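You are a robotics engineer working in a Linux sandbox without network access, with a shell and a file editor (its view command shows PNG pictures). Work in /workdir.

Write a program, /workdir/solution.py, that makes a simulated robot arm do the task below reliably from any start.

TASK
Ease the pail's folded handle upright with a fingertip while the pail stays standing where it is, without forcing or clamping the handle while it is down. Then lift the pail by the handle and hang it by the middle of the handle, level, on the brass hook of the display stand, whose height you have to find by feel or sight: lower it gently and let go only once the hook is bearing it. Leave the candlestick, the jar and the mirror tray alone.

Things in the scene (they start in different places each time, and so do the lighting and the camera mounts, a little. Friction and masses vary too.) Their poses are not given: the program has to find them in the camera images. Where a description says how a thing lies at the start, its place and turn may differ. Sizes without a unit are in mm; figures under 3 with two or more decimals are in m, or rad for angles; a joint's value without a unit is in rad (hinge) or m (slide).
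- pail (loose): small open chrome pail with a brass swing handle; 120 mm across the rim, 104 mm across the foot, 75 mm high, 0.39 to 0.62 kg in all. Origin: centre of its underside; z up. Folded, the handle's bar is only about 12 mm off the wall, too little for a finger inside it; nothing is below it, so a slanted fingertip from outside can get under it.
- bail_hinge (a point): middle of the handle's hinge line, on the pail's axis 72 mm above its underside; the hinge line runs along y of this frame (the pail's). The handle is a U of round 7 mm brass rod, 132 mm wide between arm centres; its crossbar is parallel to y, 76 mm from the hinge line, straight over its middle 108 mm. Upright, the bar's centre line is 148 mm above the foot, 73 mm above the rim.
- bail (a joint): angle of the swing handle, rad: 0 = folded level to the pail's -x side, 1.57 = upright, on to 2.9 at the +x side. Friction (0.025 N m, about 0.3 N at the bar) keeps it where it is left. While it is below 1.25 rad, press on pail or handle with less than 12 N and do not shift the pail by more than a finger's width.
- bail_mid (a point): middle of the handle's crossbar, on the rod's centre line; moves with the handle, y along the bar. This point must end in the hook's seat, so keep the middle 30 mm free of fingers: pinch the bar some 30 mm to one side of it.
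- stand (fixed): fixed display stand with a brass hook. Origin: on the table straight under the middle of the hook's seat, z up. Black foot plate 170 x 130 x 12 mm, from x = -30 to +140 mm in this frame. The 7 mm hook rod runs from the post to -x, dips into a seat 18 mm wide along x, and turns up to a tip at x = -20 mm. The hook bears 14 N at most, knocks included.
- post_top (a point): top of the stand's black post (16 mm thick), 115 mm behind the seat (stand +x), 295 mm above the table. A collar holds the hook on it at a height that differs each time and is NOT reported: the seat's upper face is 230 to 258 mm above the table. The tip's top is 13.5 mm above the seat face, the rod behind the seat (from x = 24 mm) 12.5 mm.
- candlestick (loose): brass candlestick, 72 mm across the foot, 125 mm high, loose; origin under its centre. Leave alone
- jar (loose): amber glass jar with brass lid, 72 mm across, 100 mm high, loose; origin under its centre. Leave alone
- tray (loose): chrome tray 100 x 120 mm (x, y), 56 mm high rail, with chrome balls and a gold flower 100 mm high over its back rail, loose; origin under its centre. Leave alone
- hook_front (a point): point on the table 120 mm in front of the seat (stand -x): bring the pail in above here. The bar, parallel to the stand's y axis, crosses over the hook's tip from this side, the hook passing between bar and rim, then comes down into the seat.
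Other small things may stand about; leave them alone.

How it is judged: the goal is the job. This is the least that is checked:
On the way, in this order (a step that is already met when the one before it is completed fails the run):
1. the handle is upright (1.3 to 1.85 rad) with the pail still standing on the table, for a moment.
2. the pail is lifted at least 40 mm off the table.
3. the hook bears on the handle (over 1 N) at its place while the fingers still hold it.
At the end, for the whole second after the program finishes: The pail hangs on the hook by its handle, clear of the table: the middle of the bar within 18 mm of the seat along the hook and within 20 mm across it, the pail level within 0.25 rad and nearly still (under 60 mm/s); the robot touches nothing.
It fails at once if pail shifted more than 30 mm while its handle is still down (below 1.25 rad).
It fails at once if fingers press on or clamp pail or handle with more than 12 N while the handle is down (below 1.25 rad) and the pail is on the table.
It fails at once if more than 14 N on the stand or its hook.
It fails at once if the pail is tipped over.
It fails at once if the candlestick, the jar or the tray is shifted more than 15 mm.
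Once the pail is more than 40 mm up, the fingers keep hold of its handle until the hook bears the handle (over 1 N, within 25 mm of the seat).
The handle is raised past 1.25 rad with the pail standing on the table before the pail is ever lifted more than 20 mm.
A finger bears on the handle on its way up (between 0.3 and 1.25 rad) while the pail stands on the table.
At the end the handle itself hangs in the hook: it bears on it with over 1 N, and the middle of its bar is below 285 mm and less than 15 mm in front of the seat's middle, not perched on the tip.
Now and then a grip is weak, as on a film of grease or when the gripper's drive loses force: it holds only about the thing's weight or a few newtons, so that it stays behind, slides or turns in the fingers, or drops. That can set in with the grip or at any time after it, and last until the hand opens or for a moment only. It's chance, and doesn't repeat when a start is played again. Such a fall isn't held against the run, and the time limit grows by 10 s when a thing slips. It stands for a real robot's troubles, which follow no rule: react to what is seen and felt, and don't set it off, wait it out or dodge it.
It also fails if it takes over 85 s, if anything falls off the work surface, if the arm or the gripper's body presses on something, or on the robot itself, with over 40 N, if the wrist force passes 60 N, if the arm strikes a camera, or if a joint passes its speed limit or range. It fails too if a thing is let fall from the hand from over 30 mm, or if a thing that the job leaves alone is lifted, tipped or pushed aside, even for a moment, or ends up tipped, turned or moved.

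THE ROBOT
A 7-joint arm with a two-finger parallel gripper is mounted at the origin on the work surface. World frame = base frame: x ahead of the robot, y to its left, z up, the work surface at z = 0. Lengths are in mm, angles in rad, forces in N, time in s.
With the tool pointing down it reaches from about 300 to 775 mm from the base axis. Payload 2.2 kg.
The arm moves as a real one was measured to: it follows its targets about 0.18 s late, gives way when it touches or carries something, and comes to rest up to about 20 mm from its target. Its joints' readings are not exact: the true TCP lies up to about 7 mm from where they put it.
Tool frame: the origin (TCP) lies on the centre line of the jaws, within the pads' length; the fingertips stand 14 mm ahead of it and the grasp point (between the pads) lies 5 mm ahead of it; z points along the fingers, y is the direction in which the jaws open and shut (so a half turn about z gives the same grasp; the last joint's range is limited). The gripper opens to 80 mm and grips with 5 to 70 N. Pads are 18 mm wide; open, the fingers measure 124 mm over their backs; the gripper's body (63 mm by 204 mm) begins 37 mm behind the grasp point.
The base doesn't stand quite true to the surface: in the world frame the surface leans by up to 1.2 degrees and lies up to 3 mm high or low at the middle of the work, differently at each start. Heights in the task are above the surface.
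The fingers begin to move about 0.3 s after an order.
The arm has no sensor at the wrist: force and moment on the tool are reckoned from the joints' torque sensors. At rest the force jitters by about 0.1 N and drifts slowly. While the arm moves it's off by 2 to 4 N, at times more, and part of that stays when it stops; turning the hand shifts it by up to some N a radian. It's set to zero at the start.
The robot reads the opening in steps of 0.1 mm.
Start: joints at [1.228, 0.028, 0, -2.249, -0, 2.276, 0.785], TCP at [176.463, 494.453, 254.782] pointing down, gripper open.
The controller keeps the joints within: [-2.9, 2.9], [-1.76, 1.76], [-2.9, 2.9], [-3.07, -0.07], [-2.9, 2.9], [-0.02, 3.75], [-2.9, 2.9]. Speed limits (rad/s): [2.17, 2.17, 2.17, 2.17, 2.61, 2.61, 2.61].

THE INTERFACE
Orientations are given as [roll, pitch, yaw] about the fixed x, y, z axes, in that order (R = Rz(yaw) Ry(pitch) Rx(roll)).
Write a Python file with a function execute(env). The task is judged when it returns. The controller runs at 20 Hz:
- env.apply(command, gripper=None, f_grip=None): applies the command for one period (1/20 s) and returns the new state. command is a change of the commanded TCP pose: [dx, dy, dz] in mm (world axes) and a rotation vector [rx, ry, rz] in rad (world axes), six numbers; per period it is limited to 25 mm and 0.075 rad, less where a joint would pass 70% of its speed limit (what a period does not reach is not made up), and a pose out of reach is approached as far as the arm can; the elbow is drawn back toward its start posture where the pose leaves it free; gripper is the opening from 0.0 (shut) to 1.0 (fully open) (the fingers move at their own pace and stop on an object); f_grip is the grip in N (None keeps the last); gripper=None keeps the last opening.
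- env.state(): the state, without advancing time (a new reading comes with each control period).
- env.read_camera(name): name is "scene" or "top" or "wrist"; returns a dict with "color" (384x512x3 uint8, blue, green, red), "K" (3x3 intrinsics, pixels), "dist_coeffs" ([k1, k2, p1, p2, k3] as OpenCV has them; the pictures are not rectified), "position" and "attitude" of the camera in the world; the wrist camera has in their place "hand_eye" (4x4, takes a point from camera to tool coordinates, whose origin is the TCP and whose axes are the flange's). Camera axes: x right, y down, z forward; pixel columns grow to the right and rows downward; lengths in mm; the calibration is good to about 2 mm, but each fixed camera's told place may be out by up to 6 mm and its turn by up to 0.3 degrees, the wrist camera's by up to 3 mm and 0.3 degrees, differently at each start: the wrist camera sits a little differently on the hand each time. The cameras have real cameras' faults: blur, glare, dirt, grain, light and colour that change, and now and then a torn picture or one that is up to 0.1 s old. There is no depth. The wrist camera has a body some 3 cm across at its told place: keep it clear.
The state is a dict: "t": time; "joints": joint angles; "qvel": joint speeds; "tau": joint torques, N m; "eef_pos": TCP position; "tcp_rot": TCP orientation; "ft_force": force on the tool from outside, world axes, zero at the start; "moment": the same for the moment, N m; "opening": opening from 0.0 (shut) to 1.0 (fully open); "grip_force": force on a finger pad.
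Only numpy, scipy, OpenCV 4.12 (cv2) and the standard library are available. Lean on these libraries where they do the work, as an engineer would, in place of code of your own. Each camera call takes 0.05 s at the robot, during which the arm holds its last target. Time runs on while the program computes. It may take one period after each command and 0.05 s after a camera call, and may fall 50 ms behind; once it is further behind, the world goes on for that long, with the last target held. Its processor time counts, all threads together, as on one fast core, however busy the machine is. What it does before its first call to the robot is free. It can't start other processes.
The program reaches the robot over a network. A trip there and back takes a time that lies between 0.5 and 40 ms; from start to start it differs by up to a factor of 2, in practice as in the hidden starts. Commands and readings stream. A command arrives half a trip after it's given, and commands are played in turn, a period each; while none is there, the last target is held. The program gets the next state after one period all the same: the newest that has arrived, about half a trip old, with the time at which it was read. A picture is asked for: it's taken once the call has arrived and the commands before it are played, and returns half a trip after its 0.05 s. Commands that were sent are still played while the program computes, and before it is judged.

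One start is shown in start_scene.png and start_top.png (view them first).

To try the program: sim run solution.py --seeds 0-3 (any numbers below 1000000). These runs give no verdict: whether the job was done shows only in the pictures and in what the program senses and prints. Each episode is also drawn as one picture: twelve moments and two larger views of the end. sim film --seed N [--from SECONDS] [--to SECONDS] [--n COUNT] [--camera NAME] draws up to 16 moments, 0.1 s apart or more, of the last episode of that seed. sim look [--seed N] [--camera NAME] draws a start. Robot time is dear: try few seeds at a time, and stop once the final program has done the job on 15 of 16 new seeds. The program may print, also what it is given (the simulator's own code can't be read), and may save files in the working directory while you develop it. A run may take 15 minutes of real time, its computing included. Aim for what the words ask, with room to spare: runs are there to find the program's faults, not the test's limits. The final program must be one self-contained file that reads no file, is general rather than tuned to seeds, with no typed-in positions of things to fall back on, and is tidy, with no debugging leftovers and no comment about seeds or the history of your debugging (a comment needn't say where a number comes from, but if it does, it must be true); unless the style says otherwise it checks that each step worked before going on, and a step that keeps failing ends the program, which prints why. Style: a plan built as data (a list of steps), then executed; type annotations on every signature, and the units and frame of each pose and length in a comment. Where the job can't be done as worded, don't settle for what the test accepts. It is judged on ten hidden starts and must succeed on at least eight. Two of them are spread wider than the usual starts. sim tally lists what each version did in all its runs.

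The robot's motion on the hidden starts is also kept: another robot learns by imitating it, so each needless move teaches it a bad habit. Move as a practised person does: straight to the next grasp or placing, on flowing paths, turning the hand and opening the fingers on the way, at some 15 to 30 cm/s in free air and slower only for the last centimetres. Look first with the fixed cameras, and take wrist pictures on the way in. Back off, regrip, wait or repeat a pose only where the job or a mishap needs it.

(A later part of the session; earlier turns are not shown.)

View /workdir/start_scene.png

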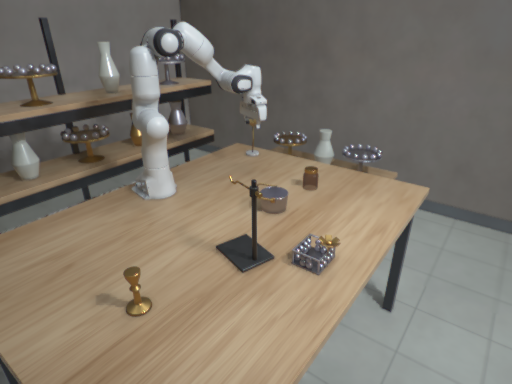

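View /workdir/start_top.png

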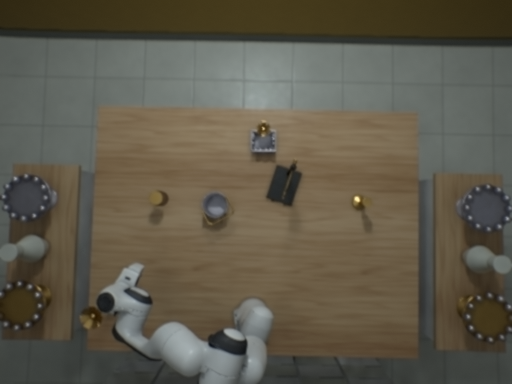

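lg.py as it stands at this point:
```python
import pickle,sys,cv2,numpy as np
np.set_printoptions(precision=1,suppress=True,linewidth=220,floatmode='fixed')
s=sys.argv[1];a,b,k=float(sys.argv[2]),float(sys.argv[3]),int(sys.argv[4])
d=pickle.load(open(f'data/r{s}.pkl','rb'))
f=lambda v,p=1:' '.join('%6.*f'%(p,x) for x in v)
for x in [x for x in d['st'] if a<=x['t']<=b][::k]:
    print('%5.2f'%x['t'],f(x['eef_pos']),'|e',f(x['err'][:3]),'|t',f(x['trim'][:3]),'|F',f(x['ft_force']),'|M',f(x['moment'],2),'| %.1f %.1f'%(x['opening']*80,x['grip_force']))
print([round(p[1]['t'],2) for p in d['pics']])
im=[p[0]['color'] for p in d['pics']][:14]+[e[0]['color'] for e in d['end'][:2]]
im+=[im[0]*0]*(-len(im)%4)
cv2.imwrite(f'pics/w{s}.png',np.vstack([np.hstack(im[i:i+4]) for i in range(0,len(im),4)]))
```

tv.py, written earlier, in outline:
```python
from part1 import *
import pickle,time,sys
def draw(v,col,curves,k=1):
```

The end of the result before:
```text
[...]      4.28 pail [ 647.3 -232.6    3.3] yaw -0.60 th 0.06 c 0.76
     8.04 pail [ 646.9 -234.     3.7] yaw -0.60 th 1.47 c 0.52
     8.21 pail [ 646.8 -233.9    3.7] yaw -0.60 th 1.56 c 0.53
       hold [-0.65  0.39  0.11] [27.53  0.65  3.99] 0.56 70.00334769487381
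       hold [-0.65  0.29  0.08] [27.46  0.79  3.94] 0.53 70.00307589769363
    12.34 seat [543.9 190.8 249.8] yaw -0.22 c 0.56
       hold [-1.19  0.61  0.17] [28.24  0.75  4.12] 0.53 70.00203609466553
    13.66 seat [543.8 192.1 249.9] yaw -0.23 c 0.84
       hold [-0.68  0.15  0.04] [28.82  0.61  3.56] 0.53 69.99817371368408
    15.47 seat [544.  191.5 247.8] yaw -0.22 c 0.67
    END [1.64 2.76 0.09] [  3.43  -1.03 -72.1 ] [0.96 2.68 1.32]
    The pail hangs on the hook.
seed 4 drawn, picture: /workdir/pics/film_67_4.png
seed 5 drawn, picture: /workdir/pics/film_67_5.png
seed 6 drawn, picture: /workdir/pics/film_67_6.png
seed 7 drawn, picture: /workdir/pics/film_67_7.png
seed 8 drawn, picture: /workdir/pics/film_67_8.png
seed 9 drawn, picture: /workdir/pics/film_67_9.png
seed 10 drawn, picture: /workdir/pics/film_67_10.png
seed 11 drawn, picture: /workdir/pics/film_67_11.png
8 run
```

```bash
cd /workdir; python3 lg.py 7 4.0 7.3 2;python3 lg.py 8 5.2 8.4 2; cat > t2.py <<'E'
from tv import *
ims=[]
for s in (6,7,9):
    d=pickle.load(open(f'data/r{s}.pkl','rb'));vs=[View([f[0] for f in d['fixed'][i:i+2]]) for i in(0,2)];p=find_pail(vs)
    sh,a,b=d['pics'][2];p=sight_pail(View([sh],tool(a)),p);p[6]=1.5
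    sh,a,b=d['pics'][4];v=View([sh],tool(a));q=sight_pail(v,p)
    print([round(float(support([v],[c])),2) for c in pail_model(q)]);
    for c in pail_model(q)[:2]:print(probe(v,c,np.zeros(1))[2].round(1))
    ims.append(np.vstack([draw(v,sh['color'],pail_model(q),1.25),cv2.resize(np.dstack([np.clip((v.maps['chrome']-np.median(v.maps['chrome']))*250+128,0,255).astype(np.uint8)]*3),None,fx=1.25,fy=1.25)]))
cv2.imwrite('pics/z.png',np.hstack(ims))
E
python3 t2.py
```

View /workdir/pics/z.png

```text
 4.03  543.3  225.0  106.6 |e   -2.3   -0.5    1.4 |t    1.6   -2.8    4.5 |F   -0.3    1.8   -0.9 |M   0.30   0.56   0.05 | 80.0 0.0
 4.13  544.7  224.3  100.9 |e   -1.7   -0.2    1.5 |t    1.3   -2.9    4.7 |F   -1.8   -0.7    0.1 |M   0.04   0.73   0.09 | 80.0 0.0
 4.23  546.1  223.5   96.1 |e   -1.2    0.1    0.7 |t    1.0   -2.9    4.9 |F   -1.7   -1.6    0.9 |M  -0.03   0.72   0.08 | 80.0 0.0
 4.33  547.6  222.8   92.0 |e   -1.0    0.2    0.1 |t    0.9   -2.9    4.9 |F   -1.9    0.6    0.1 |M   0.21   0.74   0.11 | 80.0 0.0
 4.43  548.9  222.5   88.7 |e   -1.1    0.3    0.1 |t    0.7   -2.8    4.9 |F    0.6    0.3    0.6 |M   0.19   0.43  -0.02 | 80.0 0.0
 4.53  549.7  222.3   86.6 |e   -1.3    0.3    0.7 |t    0.4   -2.8    5.0 |F    0.0    1.7    1.3 |M   0.41   0.49   0.04 | 80.0 0.0
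 4.63  549.9  222.3   86.7 |e   -1.1    0.1    1.3 |t    0.2   -2.7    5.3 |F   -0.2    2.5    1.4 |M   0.52   0.52   0.05 | 80.0 0.0
 4.73  550.6  222.7   90.0 |e   -1.5   -0.3    0.5 |t   -0.0   -2.8    5.4 |F   -0.7   -0.1    1.3 |M   0.17   0.59   0.04 | 80.0 0.0
 4.83  550.8  222.2   95.5 |e   -1.3    0.0   -1.4 |t   -0.3   -2.8    5.3 |F   -0.9    1.8    1.7 |M   0.46   0.61   0.06 | 80.0 0.2
 4.93  550.9  221.4  101.4 |e   -0.8    0.7   -3.0 |t   -0.4   -2.7    4.8 |F   -1.0   -0.9   -0.2 |M   0.05   0.66   0.03 | 80.0 0.2
 5.03  551.2  220.9  106.6 |e   -0.6    1.0   -3.9 |t   -0.5   -2.5    4.1 |F   -1.0   -0.8    0.9 |M   0.07   0.65   0.02 | 80.0 0.2
 5.13  551.7  220.9  110.5 |e   -0.4    0.8   -3.3 |t   -0.6   -2.4    3.5 |F   -1.9    1.0    1.6 |M   0.35   0.75   0.10 | 80.0 0.2
 5.23  552.0  221.0  113.6 |e    0.0    0.4   -1.7 |t   -0.6   -2.3    3.1 |F   -2.6   -0.8   -1.0 |M  -0.00   0.86   0.11 | 80.0 0.2
 5.33  552.4  221.0  117.0 |e    0.5    0.2   -0.0 |t   -0.6   -2.3    3.0 |F   -1.5   -0.3   -0.5 |M   0.09   0.73   0.06 | 80.0 0.2
 5.43  553.4  220.6  121.6 |e    0.7    0.1    0.7 |t   -0.4   -2.2    3.1 |F    0.0    0.9   -0.7 |M   0.22   0.54  -0.02 | 80.0 0.2
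 5.53  555.9  220.1  127.6 |e   -0.1    0.1    0.2 |t   -0.4   -2.2    3.2 |F   -1.9    1.9    0.2 |M   0.36   0.80   0.08 | 80.0 0.3
 5.63  559.3  219.7  134.2 |e   -1.3   -0.2   -0.9 |t   -0.6   -2.2    3.1 |F   -0.2   -1.1   -0.6 |M  -0.05   0.57  -0.03 | 80.0 0.2
 5.73  562.8  219.1  140.4 |e   -1.8   -0.4   -1.7 |t   -0.9   -2.3    2.8 |F   -0.6    0.8    2.4 |M   0.34   0.58   0.03 | 80.0 0.2
 5.83  566.4  218.2  146.0 |e   -1.6   -0.6   -1.8 |t   -1.2   -2.4    2.5 |F   -1.6    1.0   -0.5 |M   0.24   0.72   0.08 | 80.0 0.2
 5.93  570.4  216.8  150.9 |e   -1.0   -0.5   -1.6 |t   -1.4   -2.5    2.2 |F   -3.2   -0.2    0.7 |M   0.16   0.89   0.15 | 80.0 0.2
 6.03  574.7  215.3  155.1 |e   -0.8   -0.3   -1.5 |t   -1.6   -2.6    1.9 |F   -1.4   -1.0    1.2 |M   0.09   0.67   0.06 | 80.0 0.2
 6.13  578.9  213.7  158.6 |e   -0.4    0.0   -1.4 |t   -1.7   -2.6    1.7 |F   -0.4    1.0    0.1 |M   0.26   0.54   0.03 | 80.0 0.2
 6.23  582.6  212.3  161.4 |e   -0.1    0.3   -1.4 |t   -1.7   -2.5    1.4 |F   -1.0   -0.2    0.5 |M   0.12   0.59   0.05 | 80.0 0.2
 6.33  585.5  211.3  162.8 |e   -0.2    0.4   -0.9 |t   -1.7   -2.5    1.2 |F   -1.9    0.8    2.4 |M   0.31   0.72   0.09 | 78.4 0.3
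 6.43  587.3  210.9  163.0 |e   -0.5    0.4   -0.2 |t   -1.8   -2.4    1.2 |F   -1.8    0.1    2.7 |M   0.23   0.70   0.09 | 70.1 0.3
 6.53  587.7  210.7  162.9 |e   -0.4    0.5    0.3 |t   -1.9   -2.3    1.2 |F   -1.3   -0.1    3.0 |M   0.23   0.63   0.05 | 60.2 0.2
 6.63  587.7  210.7  162.9 |e   -0.4    0.5    0.3 |t   -1.9   -2.2    1.2 |F   -0.8    0.1    3.8 |M   0.29   0.54   0.03 | 50.4 0.2
 6.73  587.6  210.7  162.7 |e   -0.3    0.5    0.4 |t   -2.0   -2.1    1.3 |F   -0.5    0.7    2.9 |M   0.33   0.51   0.02 | 40.4 0.2
 6.83  587.5  210.6  162.7 |e   -0.2    0.5    0.5 |t   -2.0   -2.0    1.4 |F   -0.4    0.6    2.6 |M   0.32   0.51   0.03 | 30.6 0.2
 6.93  587.5  210.6  162.6 |e   -0.2    0.6    0.5 |t   -2.1   -1.9    1.5 |F   -0.5    0.2    2.3 |M   0.28   0.52   0.03 | 20.6 0.2
 7.28  587.4  210.6  162.5 |e   -0.1    0.6    0.7 |t   -2.1   -1.8   11.6 |F    0.0   -0.2    3.5 |M   0.11   0.34  -0.01 | 5.5 69.8
[0.0, 2.33, 3.12, 6.93, 7.12, 7.83, 11.64, 12.9, 14.57, 15.82, 15.94, 16.05, 16.17, 16.27]
 5.20  508.0 -189.7   97.8 |e   -0.8    0.5   -0.4 |t    0.5   -1.1    2.8 |F    3.5    0.9   -0.5 |M  -0.09   0.33   0.25 | 80.0 0.0
 5.30  509.0 -189.6   92.1 |e   -0.3    0.8   -0.5 |t    0.5   -1.0    2.7 |F    3.8   -0.7   -1.9 |M  -0.01   0.29   0.33 | 80.0 0.0
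 5.40  510.1 -189.1   86.0 |e    0.1    0.8    0.3 |t    0.5   -0.8    2.7 |F    1.9   -0.0   -0.2 |M  -0.14   0.38   0.17 | 80.0 0.0
 5.50  511.3 -188.5   80.4 |e   -0.0    0.4    1.6 |t    0.5   -0.7    2.9 |F    3.6    2.3   -0.9 |M  -0.08   0.34   0.23 | 80.0 0.0
 5.60  512.6 -187.7   76.6 |e   -0.6   -0.2    2.9 |t    0.4   -0.8    3.4 |F    3.0    1.2   -2.5 |M   0.02   0.30   0.21 | 80.0 0.0
 5.70  513.4 -186.9   75.5 |e   -1.0   -0.9    3.8 |t    0.2   -0.9    4.1 |F    2.9    0.5   -2.4 |M   0.09   0.32   0.26 | 80.0 0.0
 5.80  514.3 -187.0   77.6 |e   -1.5   -0.7    3.3 |t   -0.0   -1.0    4.7 |F    3.4    0.5   -2.2 |M  -0.03   0.32   0.25 | 80.0 0.0
 5.90  515.2 -186.4   83.5 |e   -1.8   -1.0    0.6 |t   -0.3   -1.2    5.0 |F    2.6    0.5   -0.6 |M  -0.12   0.35   0.19 | 80.0 0.0
 6.00  515.5 -185.2   90.5 |e   -1.4   -2.0   -2.3 |t   -0.6   -1.5    4.7 |F    1.2   -2.1   -1.0 |M  -0.20   0.44   0.16 | 80.0 0.3
 6.10  515.3 -184.4   96.4 |e   -0.3   -2.6   -3.7 |t   -0.7   -1.9    4.1 |F    3.5   -1.2   -0.7 |M  -0.16   0.40   0.37 | 80.0 0.2
 6.20  515.6 -184.4  100.8 |e    0.3   -2.4   -3.4 |t   -0.7   -2.4    3.4 |F    3.5   -0.2   -2.6 |M   0.04   0.35   0.31 | 80.0 0.2
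 6.30  516.2 -184.9  104.0 |e    0.6   -1.5   -1.8 |t   -0.6   -2.7    3.0 |F    2.6    1.4   -0.5 |M  -0.13   0.45   0.21 | 80.0 0.2
 6.40  516.9 -185.3  107.1 |e    1.0   -0.7    0.3 |t   -0.4   -2.9    3.0 |F    2.7    0.0   -1.9 |M  -0.07   0.42   0.25 | 80.0 0.2
 6.50  518.2 -185.2  111.3 |e    1.1   -0.5    1.4 |t   -0.2   -2.9    3.2 |F    3.3   -1.3   -2.4 |M  -0.08   0.42   0.35 | 80.0 0.3
 6.60  520.3 -184.8  117.0 |e    0.7   -0.4    1.2 |t   -0.1   -3.0    3.4 |F    1.6   -1.2   -3.4 |M   0.02   0.44   0.23 | 80.0 0.4
 6.70  523.6 -184.4  123.6 |e   -0.6   -0.2   -0.1 |t   -0.1   -3.1    3.5 |F    2.4    0.6   -2.5 |M   0.01   0.41   0.22 | 80.0 0.3
 6.80  527.4 -184.1  130.1 |e   -2.1    0.2   -1.4 |t   -0.4   -3.0    3.3 |F    3.2   -0.0   -2.5 |M   0.03   0.36   0.28 | 80.0 0.2
 6.90  530.4 -183.9  135.3 |e   -2.5    0.8   -1.9 |t   -0.9   -2.9    2.9 |F    4.9    1.5   -1.9 |M   0.02   0.33   0.38 | 80.0 0.2
 7.00  532.5 -183.6  139.2 |e   -1.8    1.3   -1.5 |t   -1.2   -2.7    2.6 |F    2.0    1.1   -1.2 |M  -0.07   0.42   0.15 | 80.0 0.2
 7.10  534.8 -182.9  142.4 |e   -0.9    1.5   -0.6 |t   -1.4   -2.5    2.5 |F    1.8    1.5   -1.6 |M  -0.07   0.45   0.16 | 80.0 0.3
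 7.20  537.6 -182.1  145.5 |e   -0.2    1.6   -0.1 |t   -1.5   -2.2    2.4 |F    1.7   -1.1   -1.8 |M  -0.11   0.48   0.23 | 80.0 0.4
 7.30  541.1 -181.0  148.8 |e    0.0    1.6   -0.0 |t   -1.5   -1.9    2.4 |F    1.0   -0.5   -2.6 |M  -0.03   0.47   0.14 | 80.0 0.4
 7.40  545.3 -179.6  151.9 |e   -0.2    1.4   -0.3 |t   -1.5   -1.6    2.4 |F    1.1   -2.4    1.3 |M  -0.40   0.57   0.19 | 80.0 0.4
 7.50  549.2 -177.9  154.9 |e   -0.4    0.8   -0.8 |t   -1.6   -1.4    2.3 |F    3.2   -0.5    0.8 |M  -0.33   0.49   0.29 | 80.0 0.3
 7.60  552.1 -176.4  156.9 |e   -0.7    0.0   -1.3 |t   -1.7   -1.4    2.1 |F    2.8    0.8    0.4 |M  -0.23   0.48   0.22 | 78.9 0.3
 7.70  553.5 -175.2  157.7 |e   -0.7   -0.7   -1.3 |t   -1.8   -1.5    1.8 |F    1.7    1.0   -0.3 |M  -0.16   0.47   0.13 | 70.8 0.3
 7.80  553.6 -174.8  157.5 |e   -0.4   -1.1   -0.8 |t   -1.9   -1.7    1.7 |F    1.5    0.7   -0.0 |M  -0.15   0.52   0.16 | 61.1 0.2
 7.90  553.4 -175.1  157.3 |e   -0.2   -0.8   -0.7 |t   -2.0   -1.9    1.5 |F    2.2    0.5   -0.4 |M  -0.10   0.49   0.23 | 51.1 0.2
 8.00  553.0 -175.6  157.1 |e    0.2   -0.2   -0.4 |t   -2.0   -1.9    1.4 |F    2.3    0.3   -0.4 |M  -0.11   0.49   0.24 | 41.3 0.2
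 8.10  552.6 -175.9  156.8 |e    0.6    0.0   -0.1 |t   -1.9   -1.9    1.4 |F    1.1   -1.2    0.9 |M  -0.23   0.55   0.19 | 31.3 0.2
 8.20  552.4 -175.7  156.6 |e    0.8   -0.1    0.1 |t   -1.7   -1.9    1.4 |F    2.4   -1.5   -0.7 |M  -0.16   0.49   0.29 | 21.3 0.2
[0.0, 3.77, 4.23, 8.2, 8.38, 9.09, 11.36, 12.47, 14.14, 15.41, 15.52, 15.63, 15.75, 15.87]
[0.71, 0.7, 0.0, -0.06]
[[ 1.30  1.30  1.20  1.30  1.10 -0.50 -0.20 -0.10  1.50  1.20  1.30  1.20  0.90  1.40  1.10  1.10  1.10  1.10  1.10  1.10  1.10  1.20  1.10  1.10  1.10  1.10  1.10  1.10  1.00  1.20  1.10  1.10
   1.10  1.30  1.20  1.70  1.70  1.50  1.30  1.30  1.60 -0.50 -0.10 -0.20  1.10  1.30  1.30  1.40]]
[[ 0.00  0.50  0.10 -0.10  0.00 -0.20  1.70  1.60  1.40  0.90  1.20  1.00  1.50  3.40  3.30  3.20  3.10  3.10  3.20  3.30  2.30  1.90  1.20  1.60]]
[0.75, 0.66, 0.0, -0.18]
[[ 1.20  1.20  1.20  1.20  1.10  1.00  0.80 -0.30  0.10  1.20  1.10  0.30  0.60  1.50  1.30  1.20  1.20  1.20  1.20  1.20  1.20  1.20  1.20  1.10  1.20  1.20  1.20  1.20  1.20  1.20  1.30  1.20
   1.30  1.30  1.30  1.80  1.50  1.60  1.50  0.60 -0.00 -0.10  1.40  1.40  1.40  1.50  1.40  1.30]]
[[ 2.30  2.10  1.40  1.60  1.60  1.80  1.40 -0.40  0.10  0.20  0.00 -2.50  2.20  2.60  2.80  3.00  3.00  3.00  2.90  2.50  1.90  1.30 -2.50 -3.20]]
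[0.72, 0.74, 0.0, 0.05]
[[ 1.40  1.30  1.30  1.30  0.60 -0.30  0.00  0.20  1.30  1.20  1.20  1.00  0.60  1.60  0.90  1.00  1.20  1.20  1.20  1.10  1.10  1.10  1.00  1.00  1.00  1.10  1.10  1.20  1.20  1.20  1.20  1.20
   1.20  1.20  1.20  1.50  1.60  1.30  1.20  1.30  1.40  0.60  0.00 -0.30  0.60  1.30  1.30  1.40]]
[[0.40 0.10 0.10 0.20 0.10 0.40 1.40 1.50 0.80 1.00 1.90 1.90 2.30 3.00 3.00 3.10 3.10 3.20 3.00 2.50 1.80 1.90 1.20 1.30]]
```

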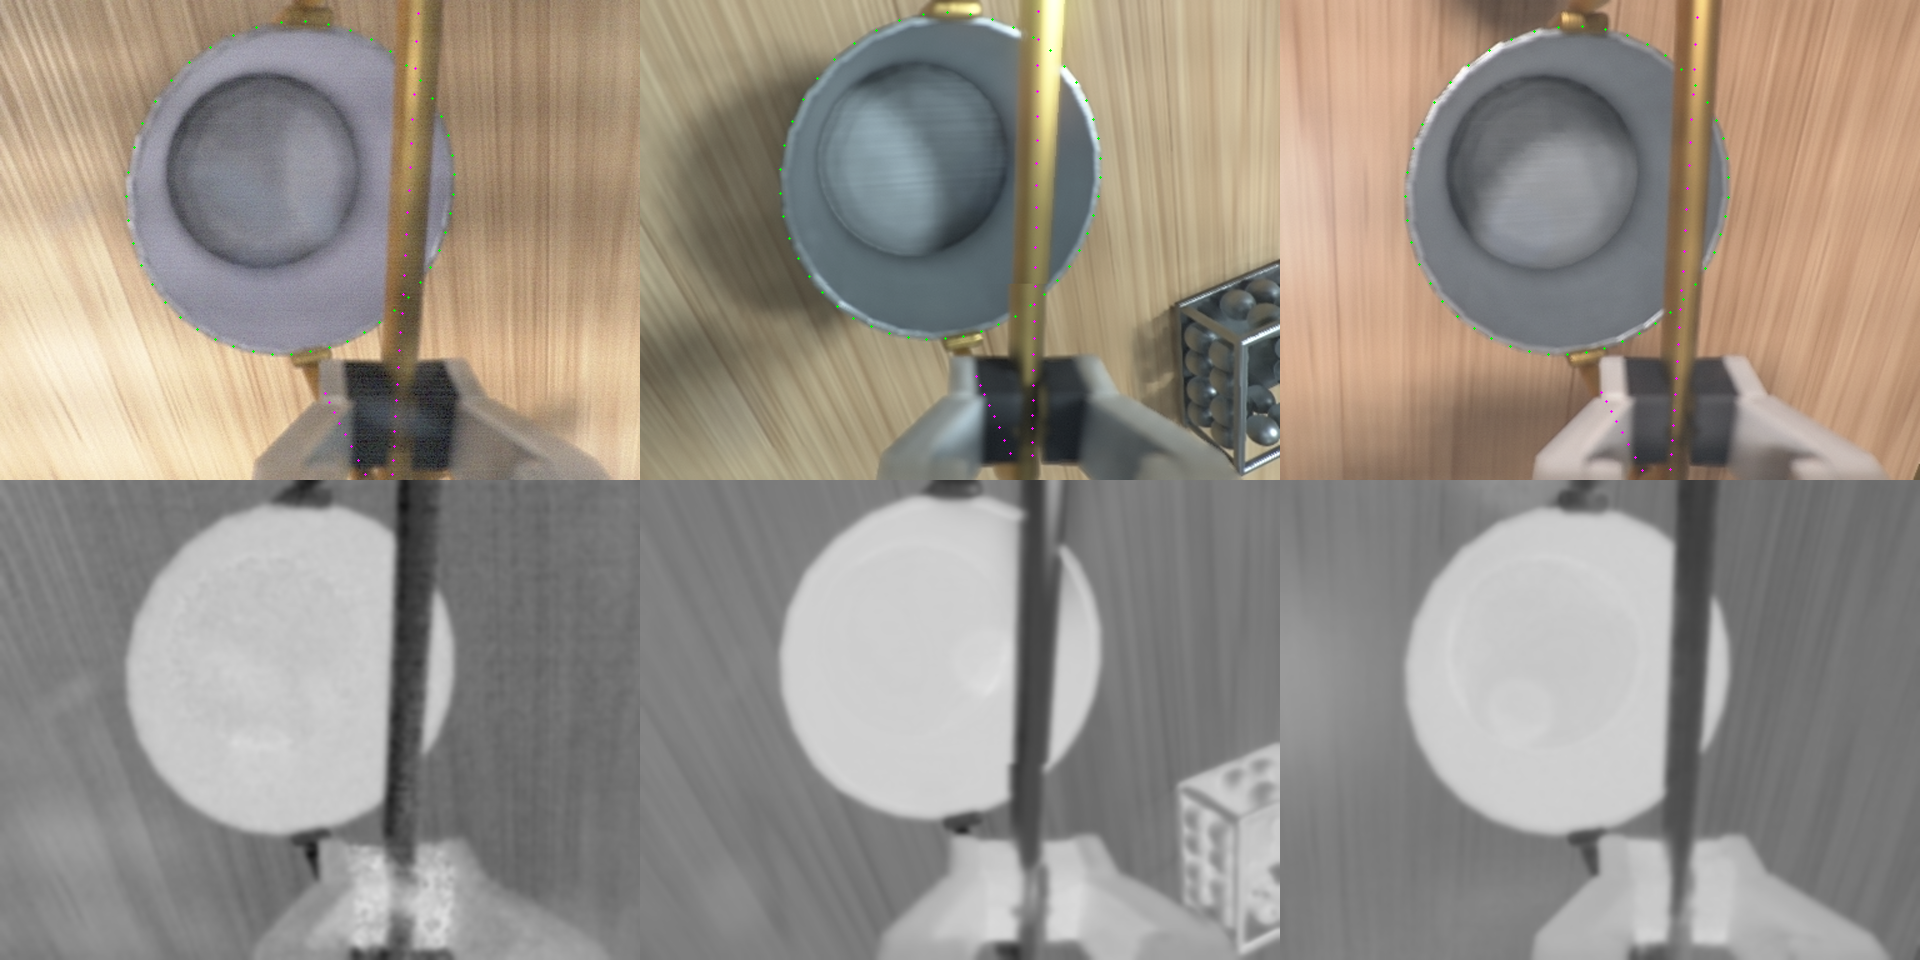

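```bash
cd /workdir; python3 - <<'E'
import pickle,numpy as np
for s in (4,5,6,7,8,9,10,11):
    d=pickle.load(open(f'data/r{s}.pkl','rb'));t0=d['pics'][2][1]['t']+1;t1=d['pics'][3][1]['t']
    S=[x for x in d['st'] if t0<x['t']<t1];k=np.argmin([x['eef_pos'][2] for x in S])
    print(s,'%.2f'%S[k]['t'],' '.join('%.0f'%(10*x['grip_force']) for x in S[k-5:]))
E
sim film --seed 8 --from 5.3 --to 7.6 --n 12 --camera wrist
```

```text
4 5.52 0 0 0 0 0 0 0 0 0 0 0 2 2 2 2 2 2 2 2 2 2 2 4 3 2 2 2 2 2 2 2 2 2 3 4 4 3 3 3 2 2 2 2 2 2 2 2 2 2 2
5 4.60 0 0 0 0 0 0 0 0 0 0 2 2 2 2 2 2 2 2 2 2 2 3 4 3 3 2 2 2 2 2 2 2 2 2 3 2 2 2 3 3 3 3 3 3 2 2 2 2 2 2 2 2 2
6 5.81 0 0 0 0 0 0 0 0 0 0 3 2 2 2 2 4 3 4 4 4 5 5 5 5 5 4 2 2 2 2 2 2 2 4 5 5 5 4 2 3 4 3 3 3 3 2 2 2 2 2 2 2 2 2 2
7 4.58 0 0 0 0 0 0 0 0 0 3 2 2 2 2 2 2 2 2 2 2 2 2 2 3 3 2 2 2 2 2 2 2 2 2 2 2 2 2 2 3 3 3 3 2 2 2 2 2 2 2 2 2
8 5.70 0 0 0 0 0 0 0 0 0 0 0 3 2 2 2 2 2 2 2 2 2 3 4 4 3 3 2 2 2 2 2 2 2 3 3 4 4 4 3 4 3 3 3 3 3 3 2 2 2 2 2 2 2 2 2
9 4.32 0 0 0 0 0 0 0 0 0 0 2 2 2 2 2 2 2 2 2 2 2 4 3 2 2 2 2 2 2 2 2 2 4 4 3 3 3 3 3 2 2 2 2 2 2 2 2 2 2
10 6.03 0 0 0 0 0 0 0 0 0 0 0 2 2 2 2 2 2 2 2 2 3 4 3 3 2 2 2 2 2 2 2 2 4 3 3 3 3 3 3 2 2 2 2 2 2 2 2 2 2
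11 5.69 0 0 0 0 0 0 0 0 0 0 0 2 2 2 2 2 2 2 2 2 3 5 5 4 4 3 2 2 2 2 2 2 2 2 2 2 3 3 3 3 3 3 2 2 2 2 2 2 2 2 2 2
picture: /workdir/pics/part_0_8.png
```

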